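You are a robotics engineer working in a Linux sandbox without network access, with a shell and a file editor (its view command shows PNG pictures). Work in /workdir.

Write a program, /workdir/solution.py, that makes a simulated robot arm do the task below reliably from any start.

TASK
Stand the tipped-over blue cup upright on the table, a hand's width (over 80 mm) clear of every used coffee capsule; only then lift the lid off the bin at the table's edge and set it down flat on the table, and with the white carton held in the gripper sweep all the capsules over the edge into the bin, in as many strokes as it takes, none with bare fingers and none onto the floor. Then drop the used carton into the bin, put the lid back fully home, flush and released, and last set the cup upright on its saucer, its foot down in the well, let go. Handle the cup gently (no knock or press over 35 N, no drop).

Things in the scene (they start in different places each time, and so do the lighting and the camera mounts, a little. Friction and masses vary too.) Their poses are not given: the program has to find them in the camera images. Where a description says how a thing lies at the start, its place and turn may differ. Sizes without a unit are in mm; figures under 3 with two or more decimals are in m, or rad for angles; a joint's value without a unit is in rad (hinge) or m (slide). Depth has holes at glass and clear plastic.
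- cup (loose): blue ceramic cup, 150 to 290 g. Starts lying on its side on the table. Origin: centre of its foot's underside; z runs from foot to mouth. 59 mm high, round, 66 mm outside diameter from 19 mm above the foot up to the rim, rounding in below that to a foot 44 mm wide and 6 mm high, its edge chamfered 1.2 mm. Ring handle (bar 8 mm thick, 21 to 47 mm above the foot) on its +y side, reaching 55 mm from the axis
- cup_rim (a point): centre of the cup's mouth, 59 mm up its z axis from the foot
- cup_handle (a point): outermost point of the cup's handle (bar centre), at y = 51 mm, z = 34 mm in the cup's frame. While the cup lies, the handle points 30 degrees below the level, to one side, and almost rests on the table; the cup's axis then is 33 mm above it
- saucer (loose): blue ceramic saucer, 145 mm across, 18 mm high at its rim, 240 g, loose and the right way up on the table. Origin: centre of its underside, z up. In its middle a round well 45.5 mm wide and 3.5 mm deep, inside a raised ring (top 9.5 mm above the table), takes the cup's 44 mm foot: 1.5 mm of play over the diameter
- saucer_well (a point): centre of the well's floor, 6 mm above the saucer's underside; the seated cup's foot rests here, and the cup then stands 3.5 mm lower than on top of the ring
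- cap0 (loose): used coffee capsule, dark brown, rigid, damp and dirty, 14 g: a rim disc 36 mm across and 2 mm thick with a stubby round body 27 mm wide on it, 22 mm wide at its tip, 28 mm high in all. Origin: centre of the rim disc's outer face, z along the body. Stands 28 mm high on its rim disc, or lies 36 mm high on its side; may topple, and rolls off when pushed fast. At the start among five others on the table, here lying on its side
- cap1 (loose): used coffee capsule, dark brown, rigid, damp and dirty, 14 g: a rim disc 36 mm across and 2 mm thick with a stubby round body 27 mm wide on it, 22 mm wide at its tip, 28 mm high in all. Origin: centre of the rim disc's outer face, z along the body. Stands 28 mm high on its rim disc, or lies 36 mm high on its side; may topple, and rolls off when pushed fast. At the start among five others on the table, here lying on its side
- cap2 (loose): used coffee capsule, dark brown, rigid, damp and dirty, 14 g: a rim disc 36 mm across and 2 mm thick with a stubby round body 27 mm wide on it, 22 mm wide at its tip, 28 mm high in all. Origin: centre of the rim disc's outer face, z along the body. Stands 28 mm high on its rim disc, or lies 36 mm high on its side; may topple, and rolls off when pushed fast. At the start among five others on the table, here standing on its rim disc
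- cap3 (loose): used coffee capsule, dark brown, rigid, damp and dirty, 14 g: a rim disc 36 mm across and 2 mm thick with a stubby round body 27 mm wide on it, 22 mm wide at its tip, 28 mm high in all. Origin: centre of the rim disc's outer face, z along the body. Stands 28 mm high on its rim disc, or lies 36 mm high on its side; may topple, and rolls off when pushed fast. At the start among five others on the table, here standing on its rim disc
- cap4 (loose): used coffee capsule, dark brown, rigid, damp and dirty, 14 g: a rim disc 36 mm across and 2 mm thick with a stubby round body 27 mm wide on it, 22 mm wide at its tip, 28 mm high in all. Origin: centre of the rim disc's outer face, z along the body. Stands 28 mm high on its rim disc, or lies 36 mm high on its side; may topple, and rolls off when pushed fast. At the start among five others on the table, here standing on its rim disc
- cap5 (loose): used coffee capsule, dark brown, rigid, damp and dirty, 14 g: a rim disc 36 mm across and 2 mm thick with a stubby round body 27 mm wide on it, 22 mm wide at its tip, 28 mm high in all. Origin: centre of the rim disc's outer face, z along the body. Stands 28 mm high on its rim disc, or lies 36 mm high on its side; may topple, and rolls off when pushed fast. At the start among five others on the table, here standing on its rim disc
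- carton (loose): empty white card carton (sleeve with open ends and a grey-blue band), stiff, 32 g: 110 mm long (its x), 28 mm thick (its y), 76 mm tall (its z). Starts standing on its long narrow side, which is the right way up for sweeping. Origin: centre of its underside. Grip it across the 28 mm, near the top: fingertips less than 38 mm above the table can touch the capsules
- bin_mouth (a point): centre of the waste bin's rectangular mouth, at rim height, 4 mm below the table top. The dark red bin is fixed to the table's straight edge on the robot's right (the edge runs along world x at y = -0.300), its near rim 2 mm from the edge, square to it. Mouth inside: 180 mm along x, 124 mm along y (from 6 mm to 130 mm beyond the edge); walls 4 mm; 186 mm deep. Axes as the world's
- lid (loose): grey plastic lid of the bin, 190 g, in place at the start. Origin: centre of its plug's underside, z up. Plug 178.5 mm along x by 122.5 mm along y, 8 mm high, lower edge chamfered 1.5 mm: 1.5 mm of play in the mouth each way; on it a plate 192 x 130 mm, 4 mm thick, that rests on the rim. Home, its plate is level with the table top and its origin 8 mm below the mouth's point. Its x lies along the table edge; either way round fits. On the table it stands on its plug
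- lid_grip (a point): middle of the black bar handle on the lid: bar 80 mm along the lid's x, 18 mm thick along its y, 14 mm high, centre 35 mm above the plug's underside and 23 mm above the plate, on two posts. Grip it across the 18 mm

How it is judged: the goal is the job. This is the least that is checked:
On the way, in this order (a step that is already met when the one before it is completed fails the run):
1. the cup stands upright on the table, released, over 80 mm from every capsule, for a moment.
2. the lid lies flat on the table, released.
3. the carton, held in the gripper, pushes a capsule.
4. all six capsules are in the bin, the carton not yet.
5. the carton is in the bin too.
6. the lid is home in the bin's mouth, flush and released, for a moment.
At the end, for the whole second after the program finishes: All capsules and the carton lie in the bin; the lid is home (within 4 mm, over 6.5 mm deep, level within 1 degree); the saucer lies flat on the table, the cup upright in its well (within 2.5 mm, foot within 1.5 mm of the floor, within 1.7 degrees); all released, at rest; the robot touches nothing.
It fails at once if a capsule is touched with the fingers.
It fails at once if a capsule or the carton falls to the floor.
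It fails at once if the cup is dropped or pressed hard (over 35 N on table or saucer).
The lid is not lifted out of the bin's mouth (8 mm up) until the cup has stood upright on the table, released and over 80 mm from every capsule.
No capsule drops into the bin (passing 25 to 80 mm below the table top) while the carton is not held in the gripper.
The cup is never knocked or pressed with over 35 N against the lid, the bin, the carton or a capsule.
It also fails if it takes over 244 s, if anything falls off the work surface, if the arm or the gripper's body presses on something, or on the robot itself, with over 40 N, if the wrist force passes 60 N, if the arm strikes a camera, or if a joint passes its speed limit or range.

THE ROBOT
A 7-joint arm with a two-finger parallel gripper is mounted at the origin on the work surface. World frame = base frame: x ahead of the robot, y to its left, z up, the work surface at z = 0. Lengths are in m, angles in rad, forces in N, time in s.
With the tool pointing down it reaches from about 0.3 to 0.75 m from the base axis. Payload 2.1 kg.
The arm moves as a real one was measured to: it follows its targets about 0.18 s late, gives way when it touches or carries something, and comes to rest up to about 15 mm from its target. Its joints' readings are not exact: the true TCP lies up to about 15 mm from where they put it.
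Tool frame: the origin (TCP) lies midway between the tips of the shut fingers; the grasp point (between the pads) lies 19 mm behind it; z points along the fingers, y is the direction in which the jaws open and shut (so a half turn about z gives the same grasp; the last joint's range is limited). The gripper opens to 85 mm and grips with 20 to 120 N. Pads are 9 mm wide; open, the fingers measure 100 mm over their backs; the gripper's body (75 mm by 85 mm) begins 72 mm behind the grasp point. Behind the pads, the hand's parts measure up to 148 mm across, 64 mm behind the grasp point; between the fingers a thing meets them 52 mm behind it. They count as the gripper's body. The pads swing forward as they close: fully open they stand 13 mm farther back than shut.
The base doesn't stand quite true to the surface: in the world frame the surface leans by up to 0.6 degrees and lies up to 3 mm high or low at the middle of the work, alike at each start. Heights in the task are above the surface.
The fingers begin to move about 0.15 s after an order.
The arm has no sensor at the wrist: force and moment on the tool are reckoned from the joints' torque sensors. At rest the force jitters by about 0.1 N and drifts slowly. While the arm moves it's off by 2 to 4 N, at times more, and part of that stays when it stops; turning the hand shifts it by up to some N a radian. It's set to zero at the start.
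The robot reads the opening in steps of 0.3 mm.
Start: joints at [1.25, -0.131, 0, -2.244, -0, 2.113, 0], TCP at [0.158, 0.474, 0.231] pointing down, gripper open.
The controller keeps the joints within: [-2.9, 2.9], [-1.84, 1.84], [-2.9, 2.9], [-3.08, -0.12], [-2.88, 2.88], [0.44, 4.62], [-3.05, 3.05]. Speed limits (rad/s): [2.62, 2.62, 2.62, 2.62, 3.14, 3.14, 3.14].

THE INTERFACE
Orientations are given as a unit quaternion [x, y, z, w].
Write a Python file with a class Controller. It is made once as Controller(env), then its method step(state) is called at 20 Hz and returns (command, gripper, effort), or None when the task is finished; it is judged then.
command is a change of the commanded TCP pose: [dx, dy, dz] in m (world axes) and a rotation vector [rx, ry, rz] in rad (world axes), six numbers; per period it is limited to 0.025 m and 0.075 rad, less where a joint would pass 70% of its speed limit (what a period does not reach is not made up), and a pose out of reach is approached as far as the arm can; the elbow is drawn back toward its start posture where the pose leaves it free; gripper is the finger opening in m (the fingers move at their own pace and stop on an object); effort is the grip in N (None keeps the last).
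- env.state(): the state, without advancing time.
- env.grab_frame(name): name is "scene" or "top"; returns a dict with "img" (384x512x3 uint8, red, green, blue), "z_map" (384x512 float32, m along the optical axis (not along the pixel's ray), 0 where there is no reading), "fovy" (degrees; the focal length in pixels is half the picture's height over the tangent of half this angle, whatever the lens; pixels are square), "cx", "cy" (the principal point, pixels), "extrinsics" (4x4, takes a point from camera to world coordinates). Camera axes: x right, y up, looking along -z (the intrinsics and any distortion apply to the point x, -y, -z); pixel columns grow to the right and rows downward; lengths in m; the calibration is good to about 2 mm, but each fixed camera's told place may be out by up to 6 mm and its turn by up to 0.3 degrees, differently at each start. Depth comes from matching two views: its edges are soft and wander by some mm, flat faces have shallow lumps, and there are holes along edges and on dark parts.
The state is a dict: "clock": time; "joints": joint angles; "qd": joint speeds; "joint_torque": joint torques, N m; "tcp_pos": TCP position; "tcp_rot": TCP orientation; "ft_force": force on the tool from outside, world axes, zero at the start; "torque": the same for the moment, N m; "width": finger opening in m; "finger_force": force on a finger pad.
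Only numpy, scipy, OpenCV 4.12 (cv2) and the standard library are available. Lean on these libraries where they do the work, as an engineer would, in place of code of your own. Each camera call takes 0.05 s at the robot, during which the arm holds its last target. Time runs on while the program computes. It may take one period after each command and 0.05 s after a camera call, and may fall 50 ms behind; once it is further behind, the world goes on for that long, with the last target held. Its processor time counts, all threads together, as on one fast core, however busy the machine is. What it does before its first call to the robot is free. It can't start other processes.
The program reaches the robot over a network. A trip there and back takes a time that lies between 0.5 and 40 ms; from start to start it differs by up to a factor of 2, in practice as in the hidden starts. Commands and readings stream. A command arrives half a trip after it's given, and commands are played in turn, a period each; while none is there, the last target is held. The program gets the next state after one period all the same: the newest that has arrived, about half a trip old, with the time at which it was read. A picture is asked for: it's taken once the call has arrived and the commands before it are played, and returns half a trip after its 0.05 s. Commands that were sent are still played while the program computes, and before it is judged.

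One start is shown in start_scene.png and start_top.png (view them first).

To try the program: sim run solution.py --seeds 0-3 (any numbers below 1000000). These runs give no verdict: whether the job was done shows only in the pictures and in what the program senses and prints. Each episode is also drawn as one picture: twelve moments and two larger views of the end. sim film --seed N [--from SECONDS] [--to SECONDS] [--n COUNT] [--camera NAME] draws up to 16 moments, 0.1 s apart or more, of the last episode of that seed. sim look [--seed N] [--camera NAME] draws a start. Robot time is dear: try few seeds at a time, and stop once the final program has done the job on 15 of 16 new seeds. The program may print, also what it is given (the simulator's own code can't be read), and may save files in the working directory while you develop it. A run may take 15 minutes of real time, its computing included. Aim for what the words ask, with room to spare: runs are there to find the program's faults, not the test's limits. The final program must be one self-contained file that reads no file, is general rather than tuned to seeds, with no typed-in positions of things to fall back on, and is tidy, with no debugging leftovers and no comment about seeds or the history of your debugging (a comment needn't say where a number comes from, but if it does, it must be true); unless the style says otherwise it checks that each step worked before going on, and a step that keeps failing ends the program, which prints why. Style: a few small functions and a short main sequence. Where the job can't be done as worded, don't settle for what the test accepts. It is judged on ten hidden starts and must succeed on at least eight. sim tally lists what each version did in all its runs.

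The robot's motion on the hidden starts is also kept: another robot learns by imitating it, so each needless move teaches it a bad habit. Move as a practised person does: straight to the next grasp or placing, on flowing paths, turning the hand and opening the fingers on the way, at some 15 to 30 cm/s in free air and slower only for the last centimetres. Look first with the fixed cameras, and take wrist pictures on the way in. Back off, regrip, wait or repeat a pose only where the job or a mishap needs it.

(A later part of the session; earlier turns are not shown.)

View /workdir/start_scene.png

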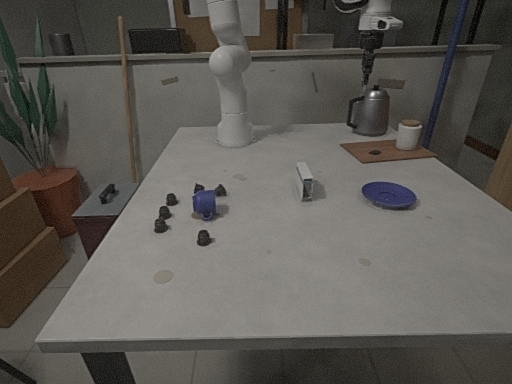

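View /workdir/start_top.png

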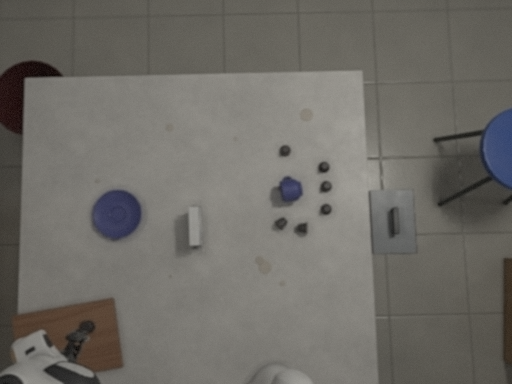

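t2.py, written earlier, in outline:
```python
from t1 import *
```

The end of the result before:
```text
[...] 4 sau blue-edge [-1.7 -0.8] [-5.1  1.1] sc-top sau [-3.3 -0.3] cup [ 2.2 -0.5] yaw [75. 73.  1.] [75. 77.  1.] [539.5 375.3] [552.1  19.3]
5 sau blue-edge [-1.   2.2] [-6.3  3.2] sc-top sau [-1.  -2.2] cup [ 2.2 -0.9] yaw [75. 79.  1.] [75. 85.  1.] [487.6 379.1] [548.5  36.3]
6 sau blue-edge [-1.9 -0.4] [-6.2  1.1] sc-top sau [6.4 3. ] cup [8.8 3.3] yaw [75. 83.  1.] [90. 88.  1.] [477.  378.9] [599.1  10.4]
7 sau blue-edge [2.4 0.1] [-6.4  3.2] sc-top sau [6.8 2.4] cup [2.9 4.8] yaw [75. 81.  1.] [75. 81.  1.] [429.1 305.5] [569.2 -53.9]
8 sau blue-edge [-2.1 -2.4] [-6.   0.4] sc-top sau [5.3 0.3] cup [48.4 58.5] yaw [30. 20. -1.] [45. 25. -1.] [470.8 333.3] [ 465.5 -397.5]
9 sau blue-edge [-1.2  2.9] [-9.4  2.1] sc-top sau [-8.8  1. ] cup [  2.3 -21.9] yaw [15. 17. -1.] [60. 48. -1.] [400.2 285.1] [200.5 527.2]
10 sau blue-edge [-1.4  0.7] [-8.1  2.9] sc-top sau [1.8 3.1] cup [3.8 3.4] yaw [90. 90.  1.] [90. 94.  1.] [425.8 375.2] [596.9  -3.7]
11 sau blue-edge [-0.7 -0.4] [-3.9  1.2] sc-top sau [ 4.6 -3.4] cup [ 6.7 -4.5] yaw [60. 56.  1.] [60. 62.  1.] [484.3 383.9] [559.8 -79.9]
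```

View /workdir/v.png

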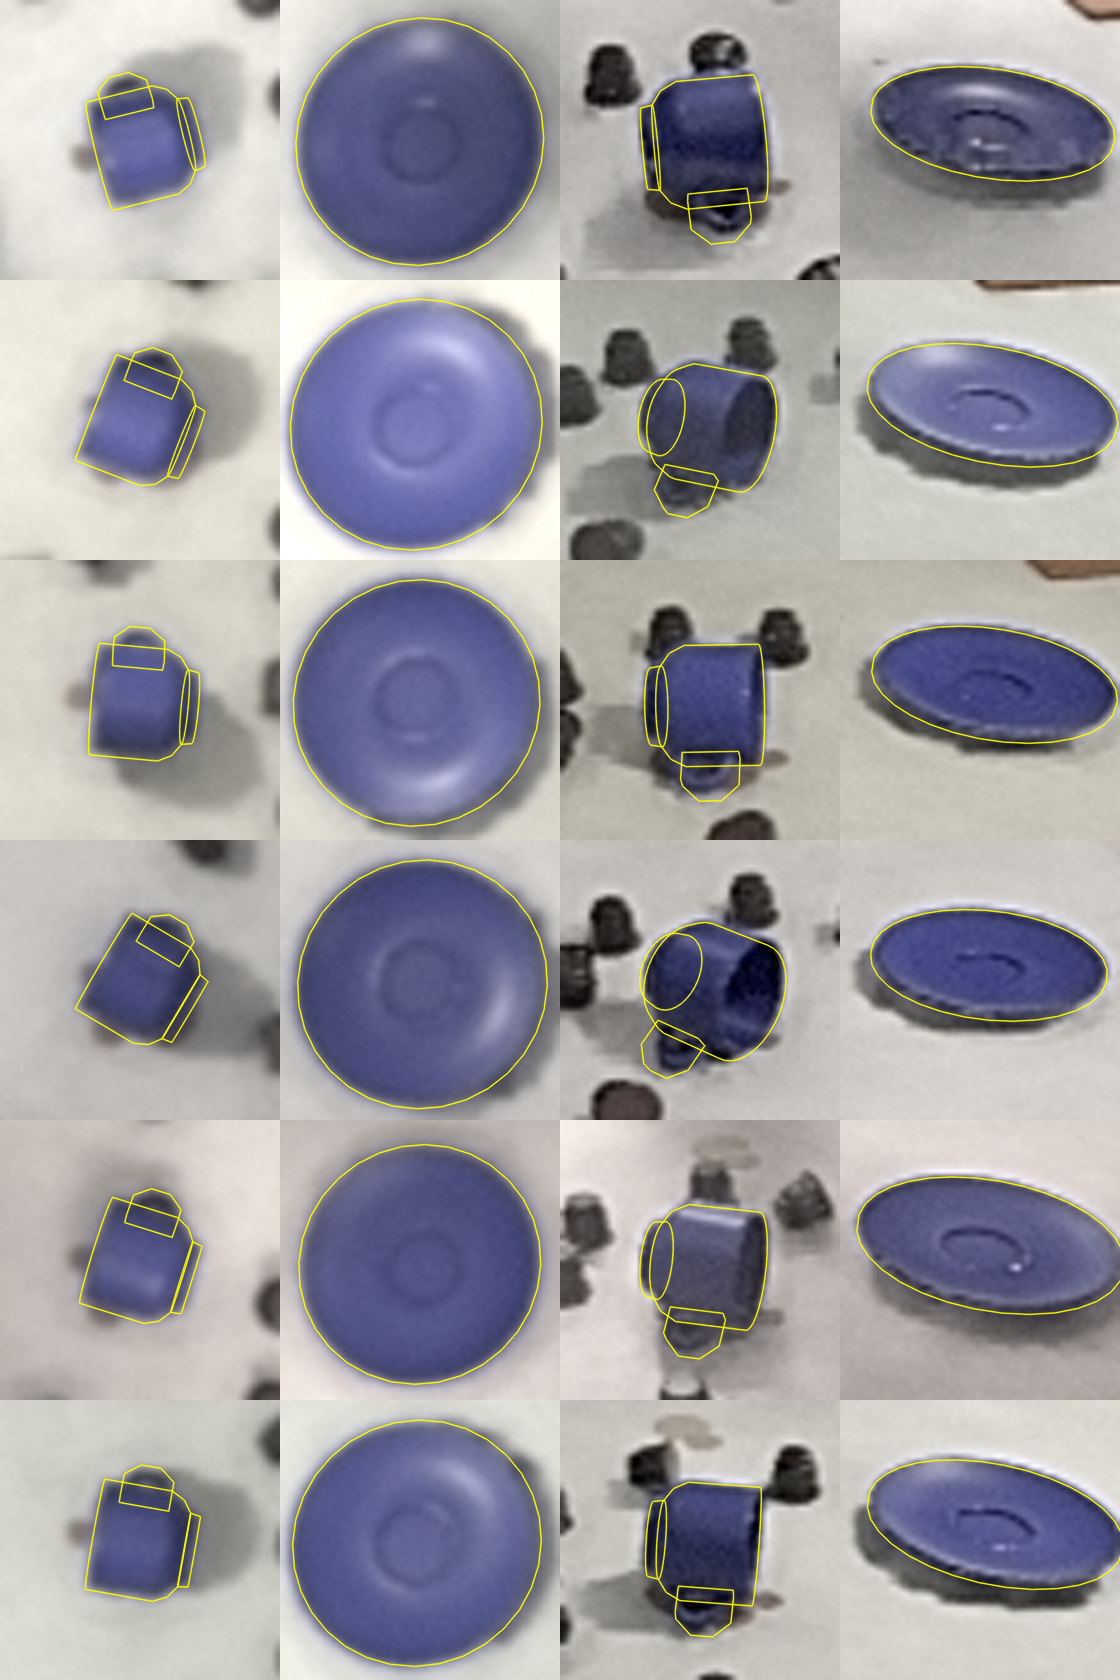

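```bash
cd /workdir; cat >> per.py <<'E'
def mirrored(*parts):
    return [p * [1, s, 1] for p in parts for s in (1, -1)]
HAND = [lathe((38, -108), (38, -160)), slab(30, (-36, -108), (36, -108), (30, -84), (-30, -84)),
        *mirrored(slab(14, (60, -108), (72, -108), (72, -62), (60, -62)),
                  slab(14, (42, -52), (72, -60), (72, -70), (42, -64)),
                  slab(19, (8, -88), (18, -100), (54, -60), (46, -52)),
                  slab(10, (30, -104), (30, -116), (70, -114), (70, -102)),
                  slab(7, (44, -55), (54, -55), (51, -28), (44, -28)))]
def meet(cams, uvs):
    A = [np.eye(3) - np.outer(d, d) / (d @ d) for d in (c.ray(uv) for c, uv in zip(cams, uvs))]
    return np.linalg.solve(sum(A), sum(a @ c.pose[:3, 3] for a, c in zip(A, cams)))
E
cat > t3.py <<'E'
from t2 import *
import glob
rows=[]
for fn in sorted(glob.glob('data/e1_*')):
    log,pics=pickle.load(open(fn,'rb'))
    e=Env(pics[0]);C=[Camera(e,n) for n in('top','scene')]
    for k in C:k.look();k.level()
    bg=[k.grey() for k in C]
    for i in (1,2,4,9):
        e.d=pics[i];st=pics[i]['state'];r=Rot.from_quat(st['tcp_rot']);p=st['tcp_pos'].copy()
        for k in C:k.look()
        cue=[np.clip((.5-k.grey())/.15,-1,1)*(b>.65) for k,b in zip(C,bg)]
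        for reach in(9,2,2):
            uvs=[k.project(p)+match(k,c,place(HAND,p,r),reach)[0]*(i<9 or k.name!='top') for k,c in zip(C,cue)]
            p=meet(C,uvs)
        print(i,(p-st['tcp_pos'])*1e3,[k.project(p)-uv for k,uv in zip(C,uvs)])
        tips=place(mirrored(slab(4.5,(42.5,-13),(50,-13),(50,-20),(42.5,-20))),p,r)
        rows.append(np.hstack([draw(k,place(HAND,p,r)+tips,p+r.apply([0,0,-.07]),38,6) for k in C]))
cv2.imwrite('v.png',np.hstack([np.vstack(rows[:4]),np.vstack(rows[4:])]))
E
python3 t3.py
```

View /workdir/v.png

```text
[[ 0.9 -0.  -0.5]
 [ 0.   1.   0. ]] [[-0.9  0.  -0.5]
 [ 0.   1.   0. ]]
1 [-12.5  22.1  11.2] [array([ 0.9, -0.1]), array([1., 0.])]
2 [-13.7  25.6  16.1] [array([ 1.1, -0.1]), array([1.2, 0.1])]
4 [-5.9 -8.7 19.1] [array([0.9, 0.1]), array([ 1., -0.])]
9 [-2.9  5.3 19.1] [array([-0.3, -0. ]), array([-0.3,  0. ])]
1 [-4.  21.7 18.1] [array([ 0.4, -0. ]), array([0.4, 0. ])]
2 [-3.5 20.7 15.8] [array([ 1. , -0.1]), array([1., 0.])]
4 [  4.9 -12.7  24.8] [array([-1.5, -0.1]), array([-1.7,  0. ])]
9 [-3.3  4.1 20.4] [array([-0.3, -0. ]), array([-0.3,  0. ])]
```

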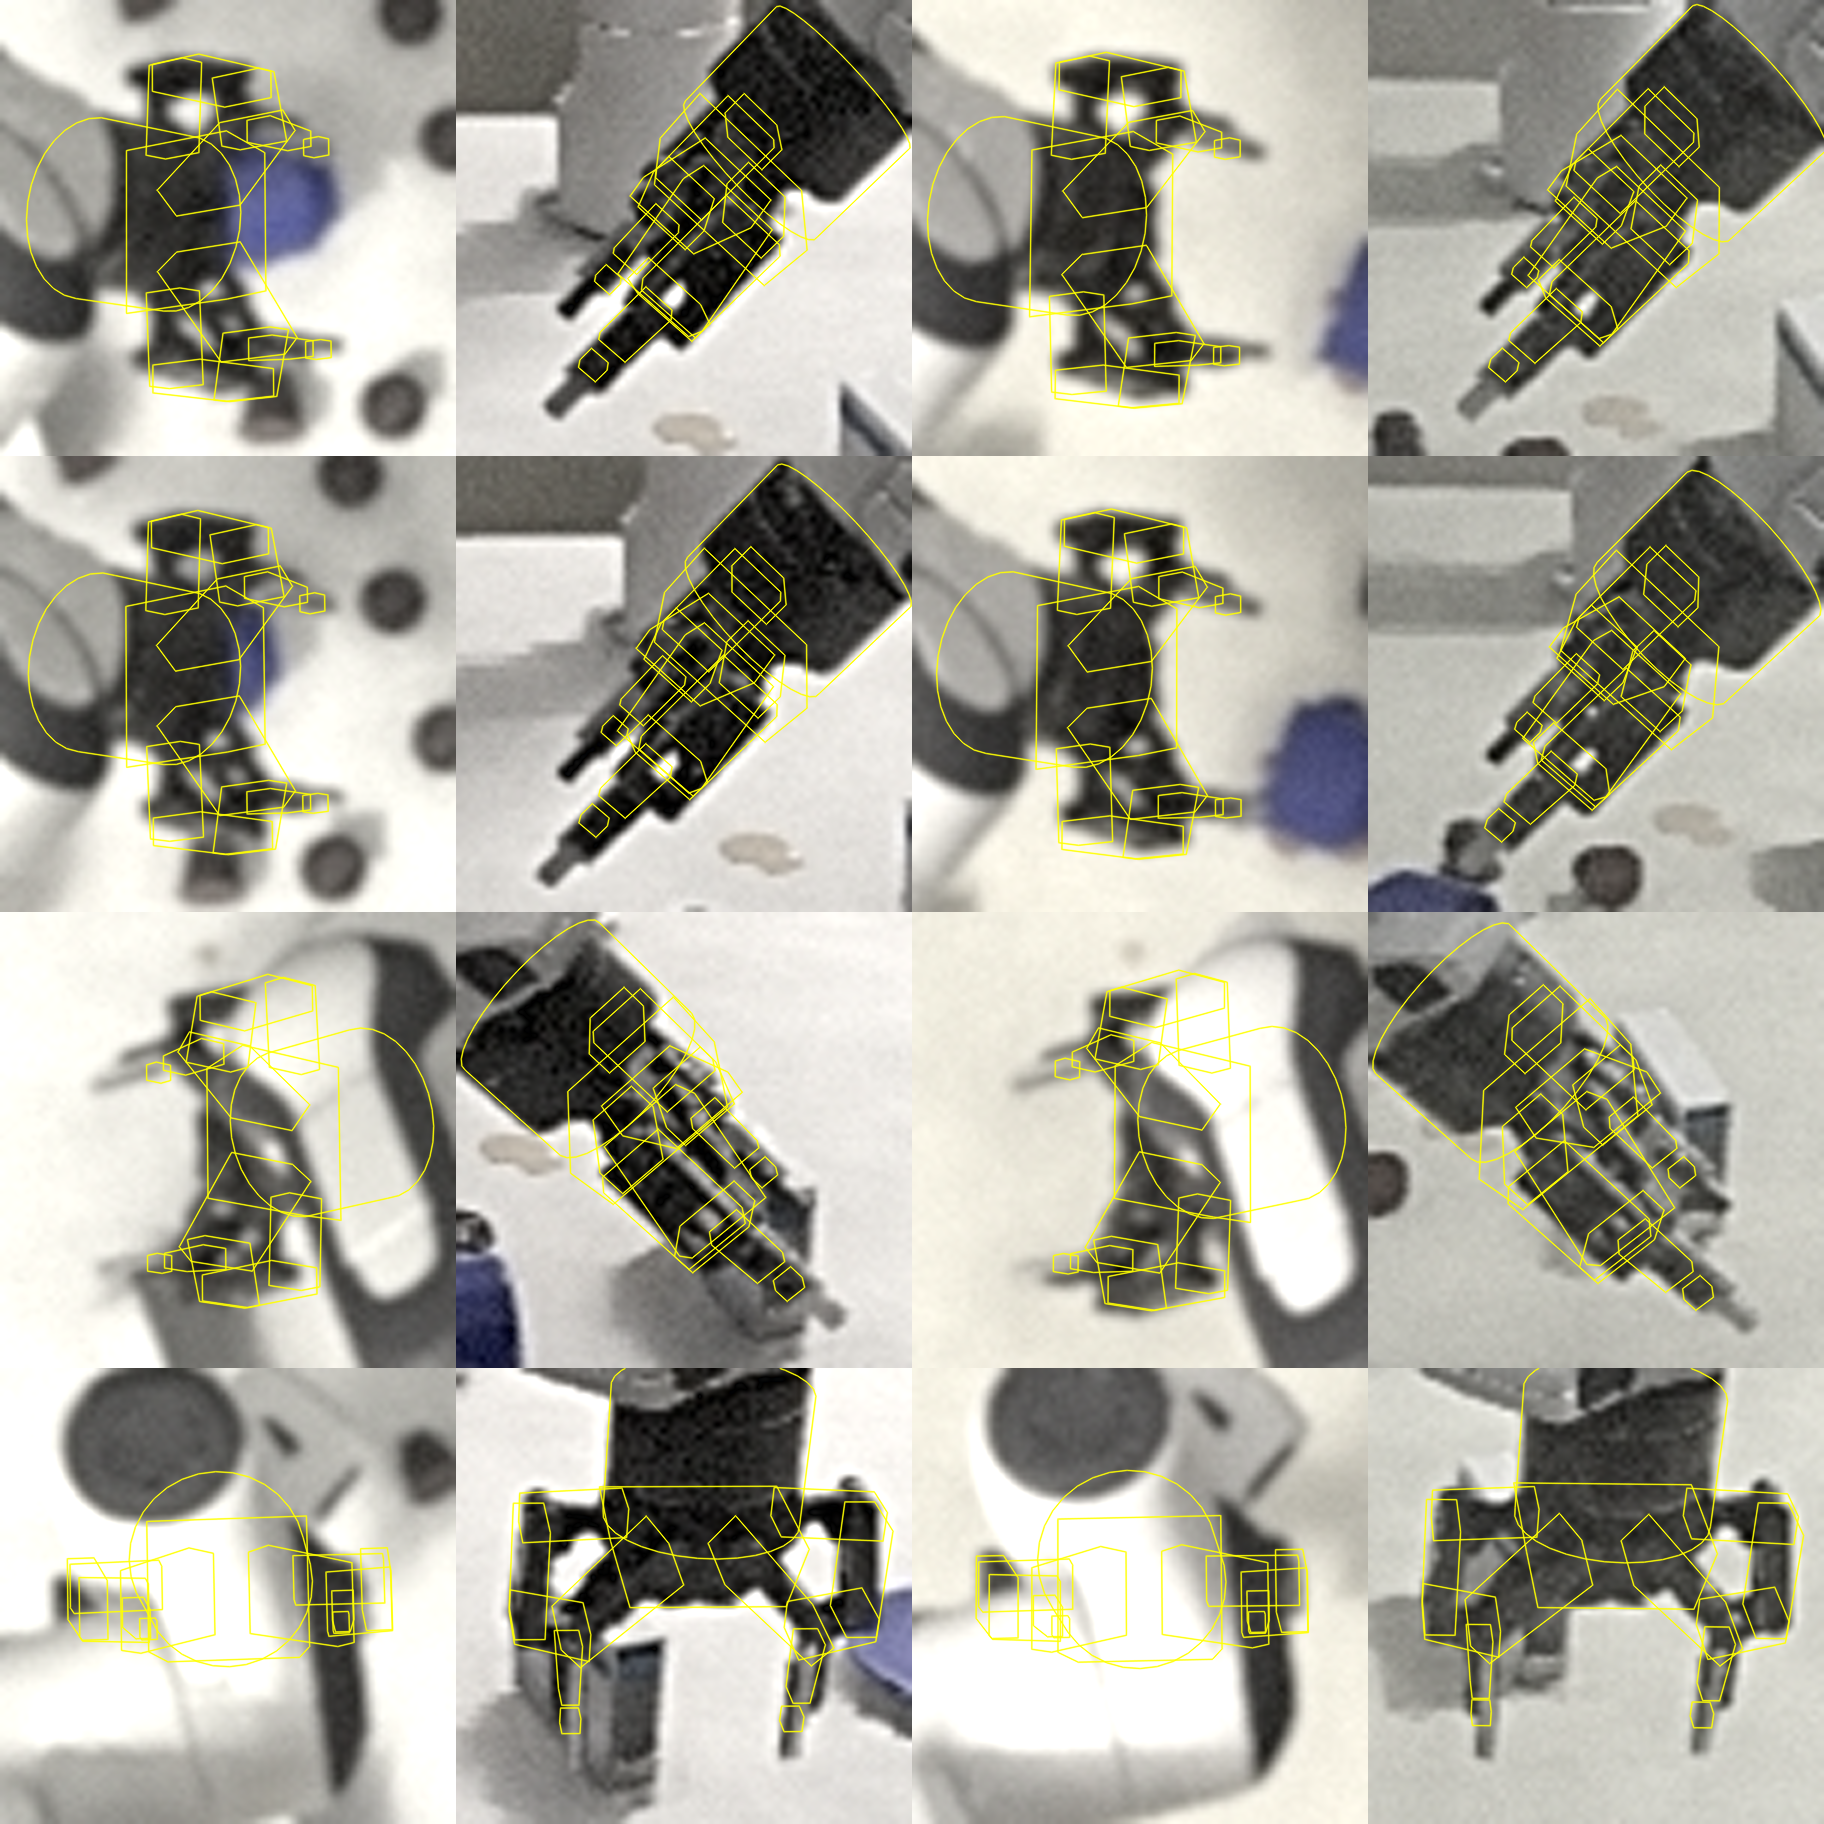

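```bash
cd /workdir; cat > t4.py <<'E'
from t2 import *
import glob
def model(v):
    return [lathe((v[0], -v[1]), (v[0], -185)), slab(v[2], (-v[3], -145), (v[3], -145), (v[4], -v[5]), (-v[4], -v[5])),
        *mirrored(slab(v[6], (v[7], -v[8]), (v[9], -v[8]), (v[9], -v[10]), (v[7], -v[10])),
                  slab(v[11], (42, -v[12]), (v[7]+6, -v[13]), (v[7]+6, -v[14]), (42, -v[14])),
                  slab(v[15], (v[16]-5, -v[17]+5), (v[16]+5, -v[17]-5), (v[18]+4, -v[19]-4), (v[18]-4, -v[19]+4)),
                  slab(v[20], (30, -v[21]), (30, -v[22]), (66, -v[22]), (66, -v[21])),
                  slab(v[23], (44, -78), (v[24], -78), (v[25], -v[26]), (44, -v[26])),
                  slab(4.5,(42.5,-v[27]),(48,-v[27]),(50,-50),(42.5,-50)))]
v=np.array([38,140,18,34,28,105, 14,60,129,72,83, 14,73,81,91, 19,13,115,50,77, 10,124,135, 7,54,51,32,13.])
obs=[]
for fn in sorted(glob.glob('data/e1_*')):
    log,pics=pickle.load(open(fn,'rb'))
    e=Env(pics[0]);C0=[Camera(e,n) for n in('top','scene')]
    for k in C0:k.look();k.level()
    bg=[k.grey() for k in C0]
    import copy
    for i in (1,2,3,4,5,8,9):
        e.d=pics[i];st=pics[i]['state'];r=Rot.from_quat(st['tcp_rot']);p=st['tcp_pos'].copy()
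        C=[copy.copy(k) for k in C0]
        for k in C:k.look()
        cue=[(np.clip((.62-k.grey()/b)/.2,-1,1)*(b>.6)).astype(np.float32) for k,b in zip(C,bg)]
        obs.append([C,cue,p,r,p.copy(),i])
def refit(v,reaches):
    for o in obs:
        C,cue,p,r,p0,i=o
        for reach in reaches:
            uvs=[k.project(p)+match(k,c,place(model(v),p,r),reach)[0] if i<3 or k.name!='top' else k.project(p0+d0(o)) for k,c in zip(C,cue)]
            p=meet(C,uvs)
        o[2]=p
def d0(o):
    q=obs[[id(x) for x in obs].index(id(o))//7*7];return (q[2]-q[4])*[1,0,1]+(o[2]-o[4])*[0,1,0]
def sc(v):
    M=model(v);return sum(match(k,c,place(M,o[2],o[3]),2)[1] for o in obs for k,c in zip(o[0],o[1]) if o[5]<3 or k.name!='top')
refit(v,(8,2,2))
for it in range(5):
    s=sc(v)
    for j in range(len(v)):
        for d in(1,-1):
            while True:
                w=v.copy();w[j]+=d*(2 if it<2 else 1);t=sc(w)
                if t>s+.3: v,s=w,t
                else: break
    refit(v,(2,));print(s,v)
rows=[]
for o in obs:
    print(o[5],(o[2]-o[4])*1e3)
    if o[5] in(1,2,4,9): rows.append(np.hstack([draw(k,place(model(v),o[2],o[3]),o[2]+o[3].apply([0,0,-.08]),38,6) for k in o[0]]))
cv2.imwrite('v.png',np.hstack([np.vstack(rows[:4]),np.vstack(rows[4:])]))
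E
time python3 t4.py
```

View /workdir/v.png

```text
[[ 0.9 -0.  -0.5]
 [ 0.   1.   0. ]] [[-0.9  0.  -0.5]
 [ 0.   1.   0. ]]
17944.371 [ 36. 142.  18.  32.  32.  99.   6.  60. 121.  72.  77.   4.  67.  75.  87.  13.  21. 115.  50.  77.   6. 120. 133.   7.  56.  51.  40.  23.]
18131.043 [ 36. 146.  18.  32.  34.  99.  10.  60. 117.  70.  79.   2.  69.  75.  89.  11.  19. 115.  50.  77.   6. 120. 133.   7.  56.  53.  44.  23.]
18374.648 [ 36. 146.  13.  33.  33.  97.  12.  60. 125.  70.  78.   1.  69.  74.  89.  11.  18. 115.  50.  77.   7. 121. 132.   6.  56.  53.  42.  23.]
18416.744 [ 36. 144.  12.  34.  34.  96.  12.  60. 126.  69.  78.   0.  69.  74.  89.  11.  18. 115.  50.  77.   7. 122. 132.   6.  56.  53.  41.  24.]
18465.3 [ 35. 144.  10.  34.  34.  95.  12.  60. 129.  69.  78.   0.  69.  74.  89.  11.  18. 115.  50.  77.   7. 121. 132.   6.  56.  53.  41.  24.]
1 [-9.7 10.7 -1.3]
2 [-9.3 11.8  1.1]
3 [-10.4   4.5   2.6]
4 [nan nan nan]
/workdir/t4.py:23: RuntimeWarning: divide by zero encountered in divide
  cue=[(np.clip((.62-k.grey()/b)/.2,-1,1)*(b>.6)).astype(np.float32) for k,b in zip(C,bg)]
/workdir/t4.py:23: RuntimeWarning: invalid value encountered in divide
  cue=[(np.clip((.62-k.grey()/b)/.2,-1,1)*(b>.6)).astype(np.float32) for k,b in zip(C,bg)]
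/workdir/per.py:72: RuntimeWarning: invalid value encountered in cast
  lo = np.floor(np.vstack(outlines).min(0)).astype(int) - 4
/workdir/per.py:73: RuntimeWarning: invalid value encountered in cast
  w, h = np.ceil(np.vstack(outlines).max(0)).astype(int) + 5 - lo
/workdir/per.py:76: RuntimeWarning: invalid value encountered in cast
  cv2.fillConvexPoly(big, cv2.convexHull(np.rint((uv - lo) * 64 + 24).astype(np.int32)), 255, shift=4)
/workdir/t2.py:4: RuntimeWarning: invalid value encountered in cast
  c=cam.project(c).astype(int)
/workdir/t2.py:5: RuntimeWarning: overflow encountered in scalar subtract
  im=cv2.resize(cam.img[c[1]-H:c[1]+H,c[0]-H:c[0]+H,::-1],None,fx=S,fy=S,interpolation=cv2.INTER_CUBIC);im=cv2.convertScaleAbs(im,alpha=1.4)
Traceback (most recent call last):
  File "/workdir/t4.py", line 49, in <module>
    if o[5] in(1,2,4,9): rows.append(np.hstack([draw(k,place(model(v),o[2],o[3]),o[2]+o[3].apply([0,0,-.08]),38,6) for k in o[0]]))
                                                ~~~~^^^^^^^^^^^^^^^^^^^^^^^^^^^^^^^^^^^^^^^^^^^^^^^^^^^^^^^^^^^^^^
  File "/workdir/t2.py", line 5, in draw
    im=cv2.resize(cam.img[c[1]-H:c[1]+H,c[0]-H:c[0]+H,::-1],None,fx=S,fy=S,interpolation=cv2.INTER_CUBIC);im=cv2.convertScaleAbs(im,alpha=1.4)
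cv2.error: OpenCV(4.12.0) /io/opencv/modules/imgproc/src/resize.cpp:4208: error: (-215:Assertion failed) !ssize.empty() in function 'resize'


real	0m20.786s
user	0m20.700s
sys	0m0.731s
```

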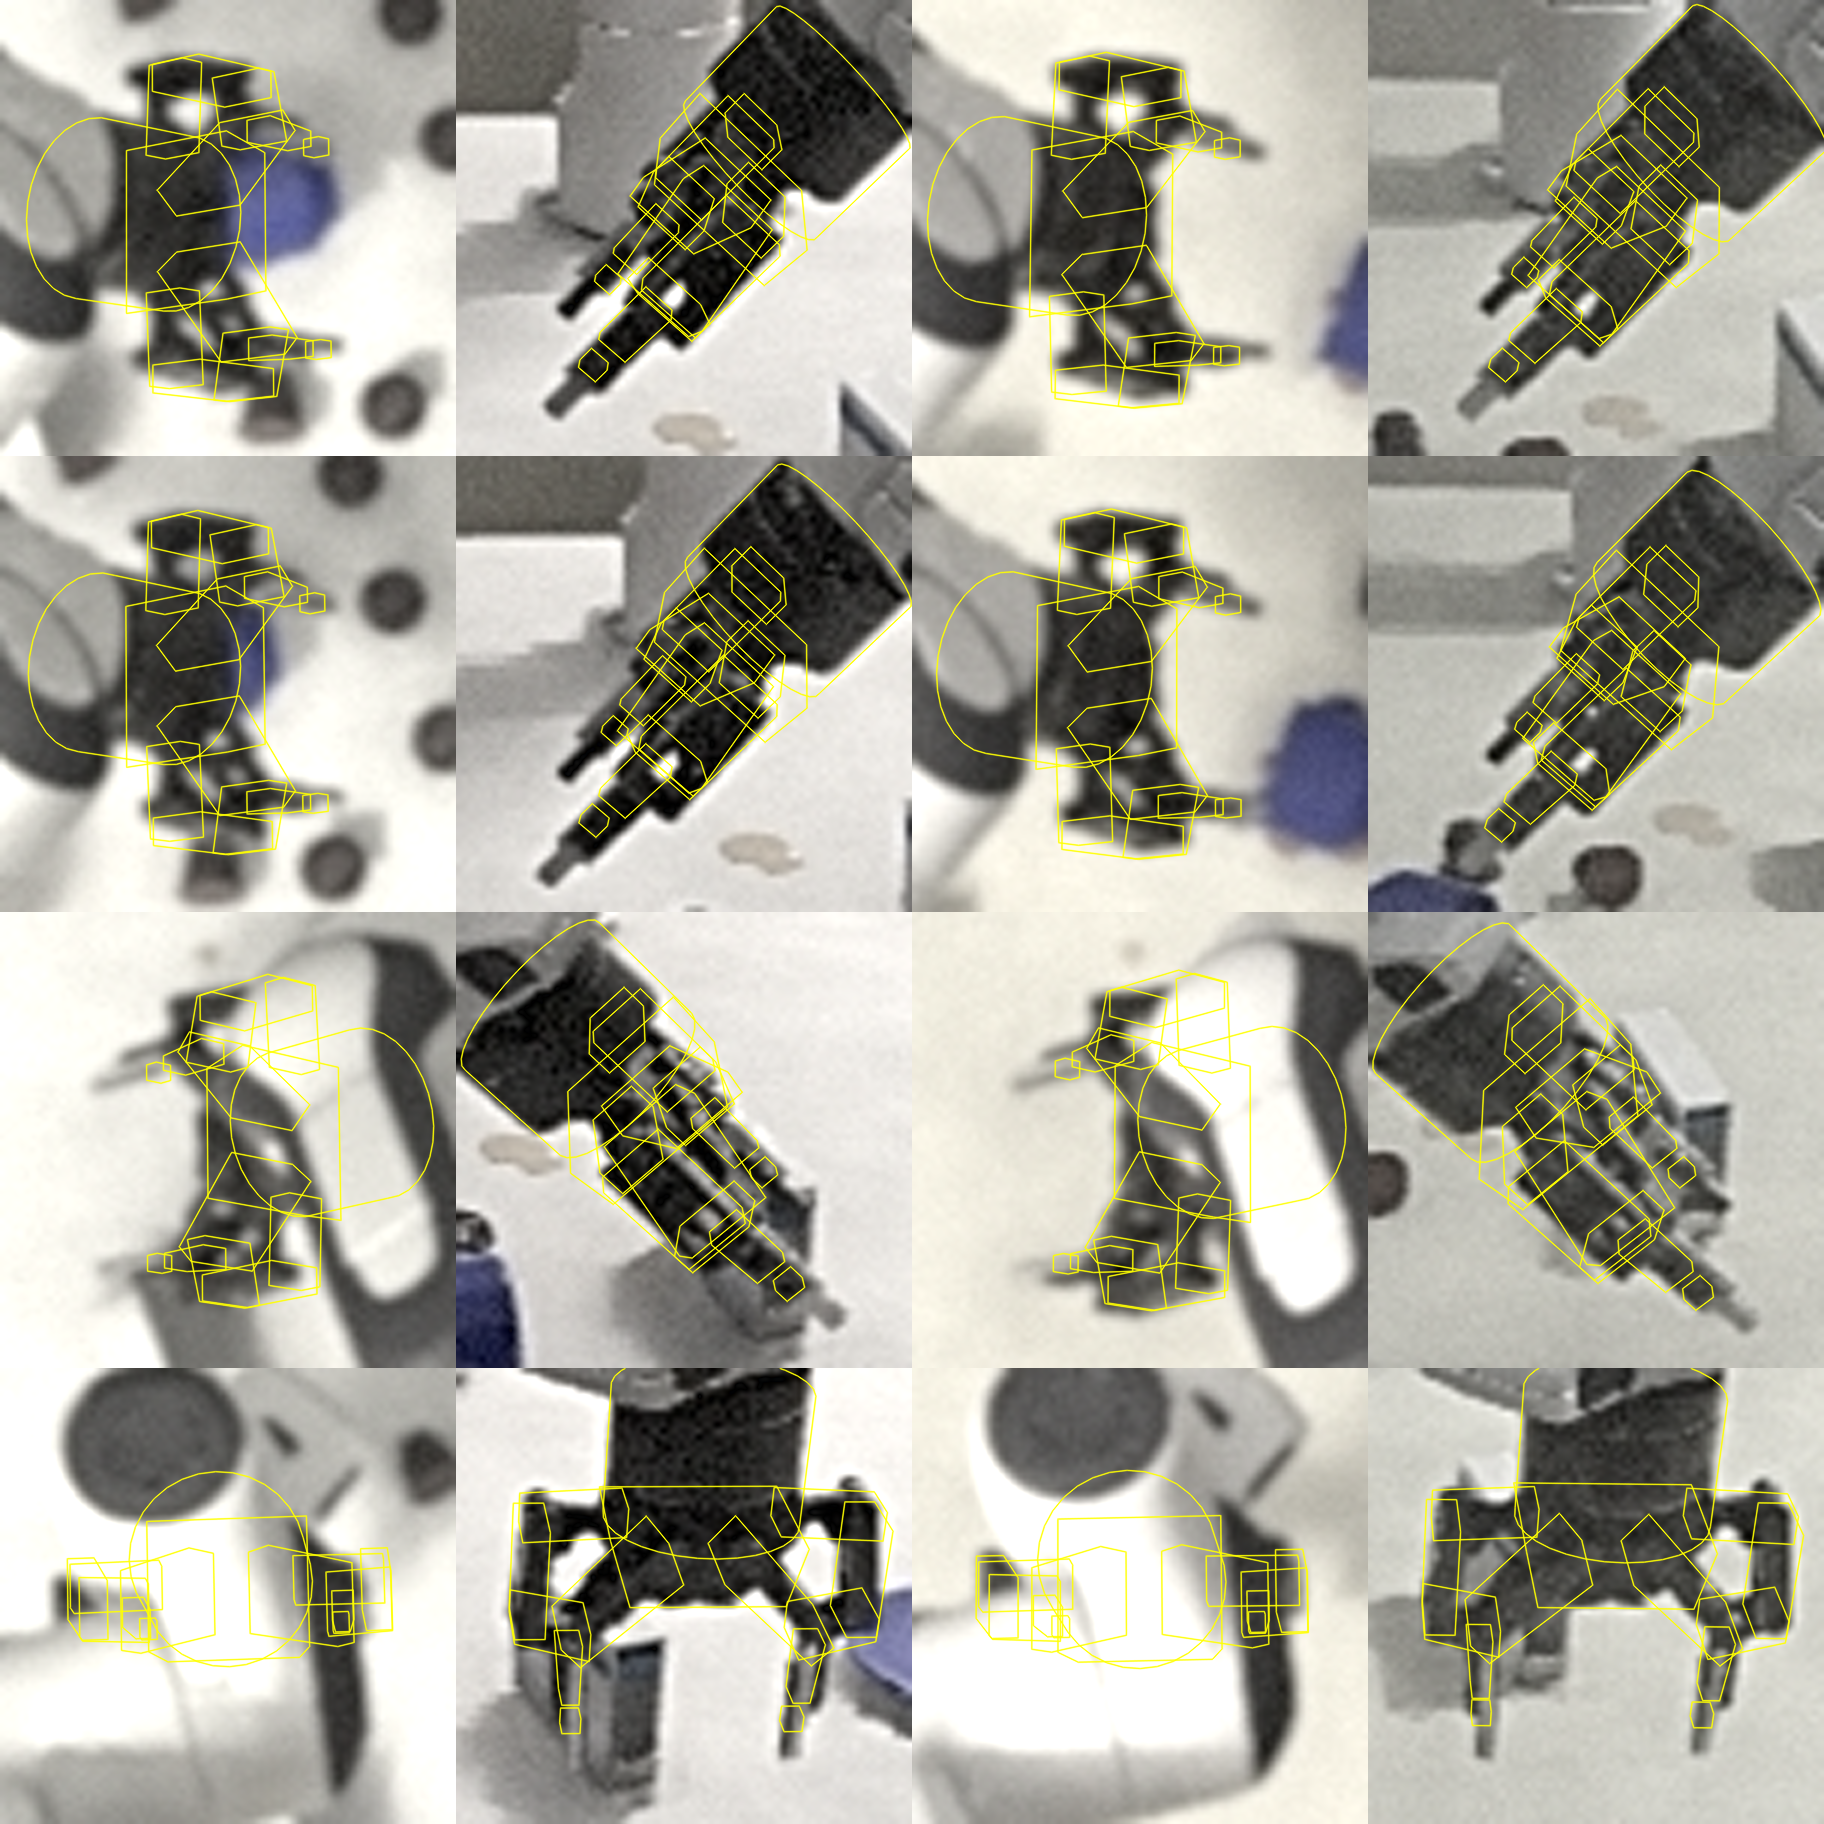

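```bash
cd /workdir; sed -i 's|k.grey()/b)|k.grey()/np.maximum(b,.1))|; s|for j in range(len(v)):|for j in range(len(v)-1):|; s|^v=np.array.*|v=np.array([36,144,12,34,34,96,12,60,129,70,78,6,69,74,89,13,18,115,50,77,7,121,132,6,56,53,41,13.])|' t4.py; python3 t4.py
```

View /workdir/v.png

```text
[[ 0.9 -0.  -0.5]
 [ 0.   1.   0. ]] [[-0.9  0.  -0.5]
 [ 0.   1.   0. ]]
19229.861 [ 36. 144.  10.  34.  34.  94.  10.  60. 127.  70.  78.   2.  71.  74.  89.  11.  16. 117.  50.  77.   7. 121. 132.   6.  56.  53.  41.  13.]
19229.715 [ 36. 144.   8.  36.  32.  94.  10.  60. 127.  70.  78.   0.  67.  74.  89.  11.  16. 115.  50.  77.   7. 121. 132.   6.  56.  53.  41.  13.]
19306.904 [ 35. 143.   9.  36.  32.  94.  10.  59. 127.  70.  78.   0.  67.  73.  88.  11.  16. 116.  50.  76.   7. 121. 132.   6.  56.  53.  41.  13.]
19332.373 [ 35. 143.   9.  35.  34.  94.  10.  59. 126.  70.  78.   0.  68.  72.  89.  11.  16. 116.  50.  76.   7. 121. 132.   6.  56.  53.  41.  13.]
19352.033 [ 35. 143.   9.  35.  34.  94.  10.  59. 126.  70.  77.   0.  69.  72.  88.  11.  16. 117.  50.  76.   7. 121. 132.   6.  56.  53.  41.  13.]
1 [-9.6 11.1 -1. ]
2 [-9.2 12.1  0.9]
3 [-10.3   3.7   2.8]
4 [-10.1   2.7   1.7]
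5 [-9.4  7.3 -2.3]
8 [-9.4  7.1 -2.1]
9 [-9.5  6.5 -1.5]
1 [-0.9  6.   1.9]
2 [-1.   6.   1.9]
3 [-1.5  3.4  5.1]
4 [-1.7  3.6  6.5]
5 [-0.9  4.2  1.7]
8 [-0.9  4.2  2.1]
9 [-1.1  3.9  3.1]
```

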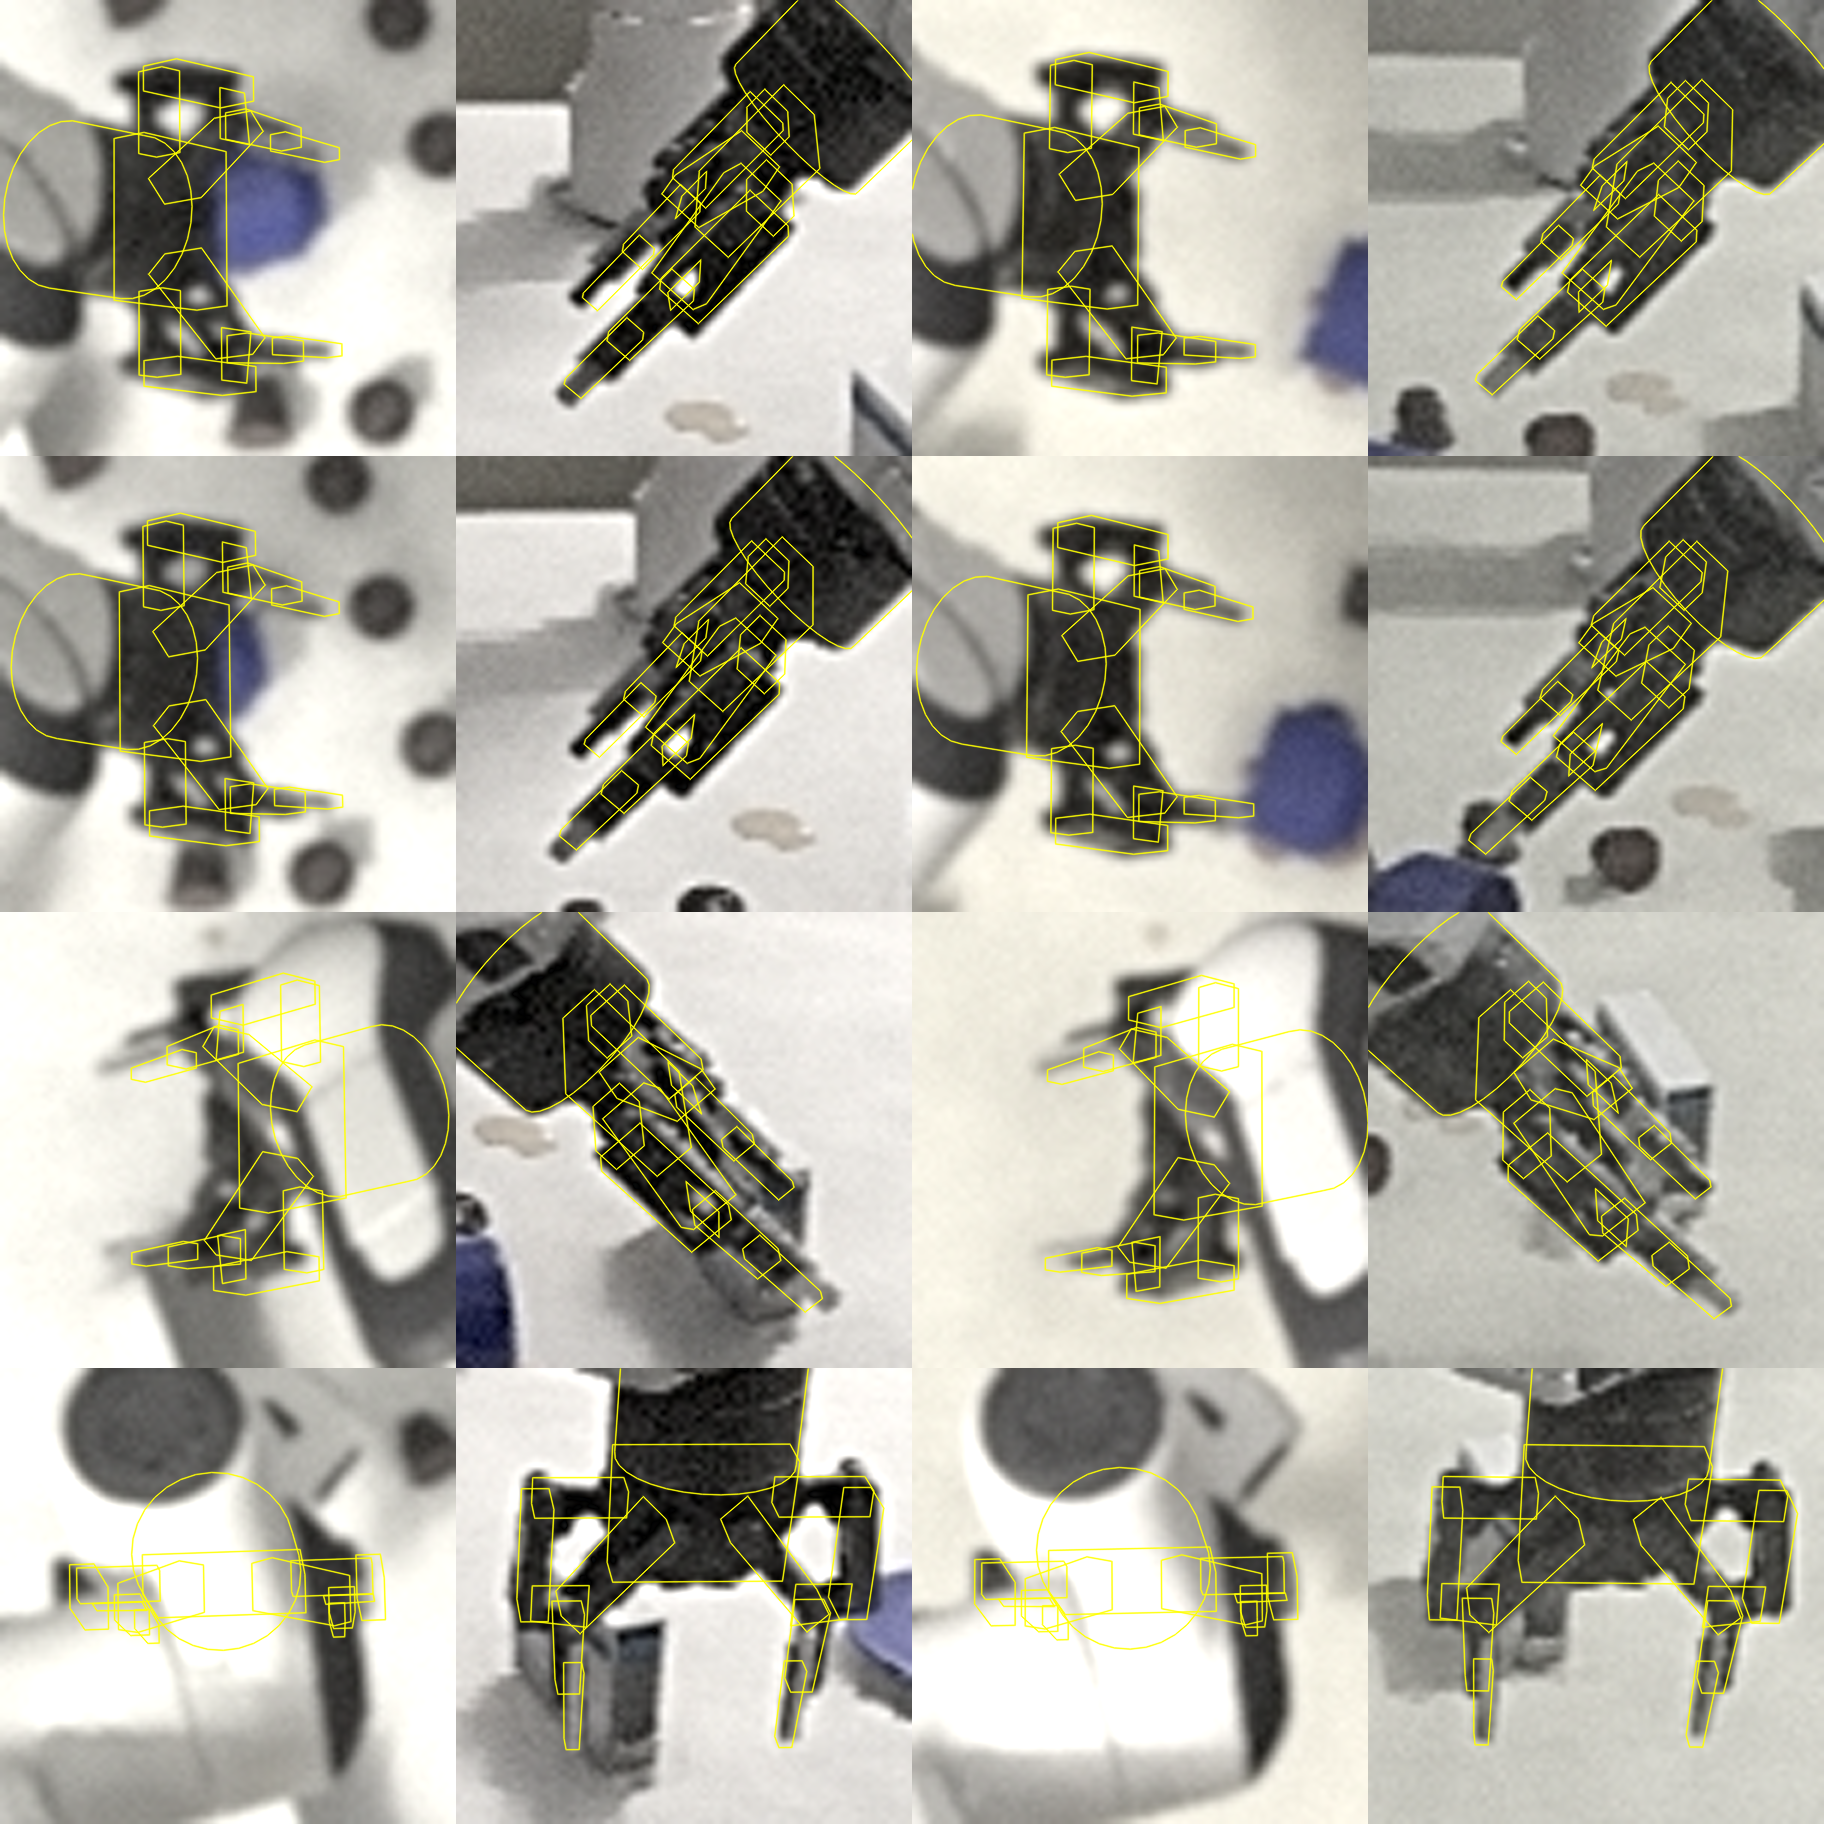

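```bash
cd /workdir; cat > t5.py <<'E'
import pickle,numpy as np,glob
from scipy.signal import lfilter
from scipy.spatial.transform import Rotation as R
np.set_printoptions(precision=3,suppress=True,linewidth=200)
log,pics=pickle.load(open(sorted(glob.glob('data/e1_*'))[0],'rb'))
t=np.array([l[0]['clock'] for l in log]);P=np.array([l[0]['tcp_pos'] for l in log]);C=np.array([l[1] for l in log])
n=np.searchsorted(t,30);P=P[:n];C=C[:n]
for d in(1,2,3,4):
  for a in(.25,.3,.35,.4,.5,.7,1):
    D=np.vstack([np.repeat(C[:1],d,0),C[:-d]]);E=lfilter([a],[1,a-1],D-C[0],axis=0)+C[0]
    V=np.gradient(E,axis=0)*20;out=[]
    for k in range(3):
        A=np.c_[np.tanh(V[:,k]/.01),np.ones(n)];c=np.linalg.lstsq(A,(P-E)[:,k],rcond=None)[0];out+=[c[0]*1e3,((P-E)[:,k]-A@c).std()*1e3]
    if sum(out[1::2])<9: print(d,a,np.array(out))
def fk(q):
    T=np.eye(4)
    for (a,d,al),th in zip([(0,.333,0),(0,0,-1),(0,.316,1),(.0825,0,1),(-.0825,.384,-1),(0,0,1),(.088,.107,1)],q):
        al*=np.pi/2;c,s,ca,sa=np.cos(th),np.sin(th),np.cos(al),np.sin(al)
        T=T@np.array([[c,-s,0,a],[s*ca,c*ca,-sa,-d*sa],[s*sa,c*sa,ca,d*ca],[0,0,0,1]])
    return T
for p in pics[:4]:
    st=p['state'];T=fk(st['joints']);print(T[:3,:3].T@(st['tcp_pos']-T[:3,3]),R.from_matrix(T[:3,:3].T@R.from_quat(st['tcp_rot']).as_matrix()).as_rotvec())
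E
python3 t5.py
```

```text
[ 0.    -0.     0.191] [ 0.  0. -0.]
[ 0.    -0.     0.191] [0. 0. 0.]
[0.    0.    0.191] [0. 0. 0.]
[0.    0.    0.191] [0. 0. 0.]
```

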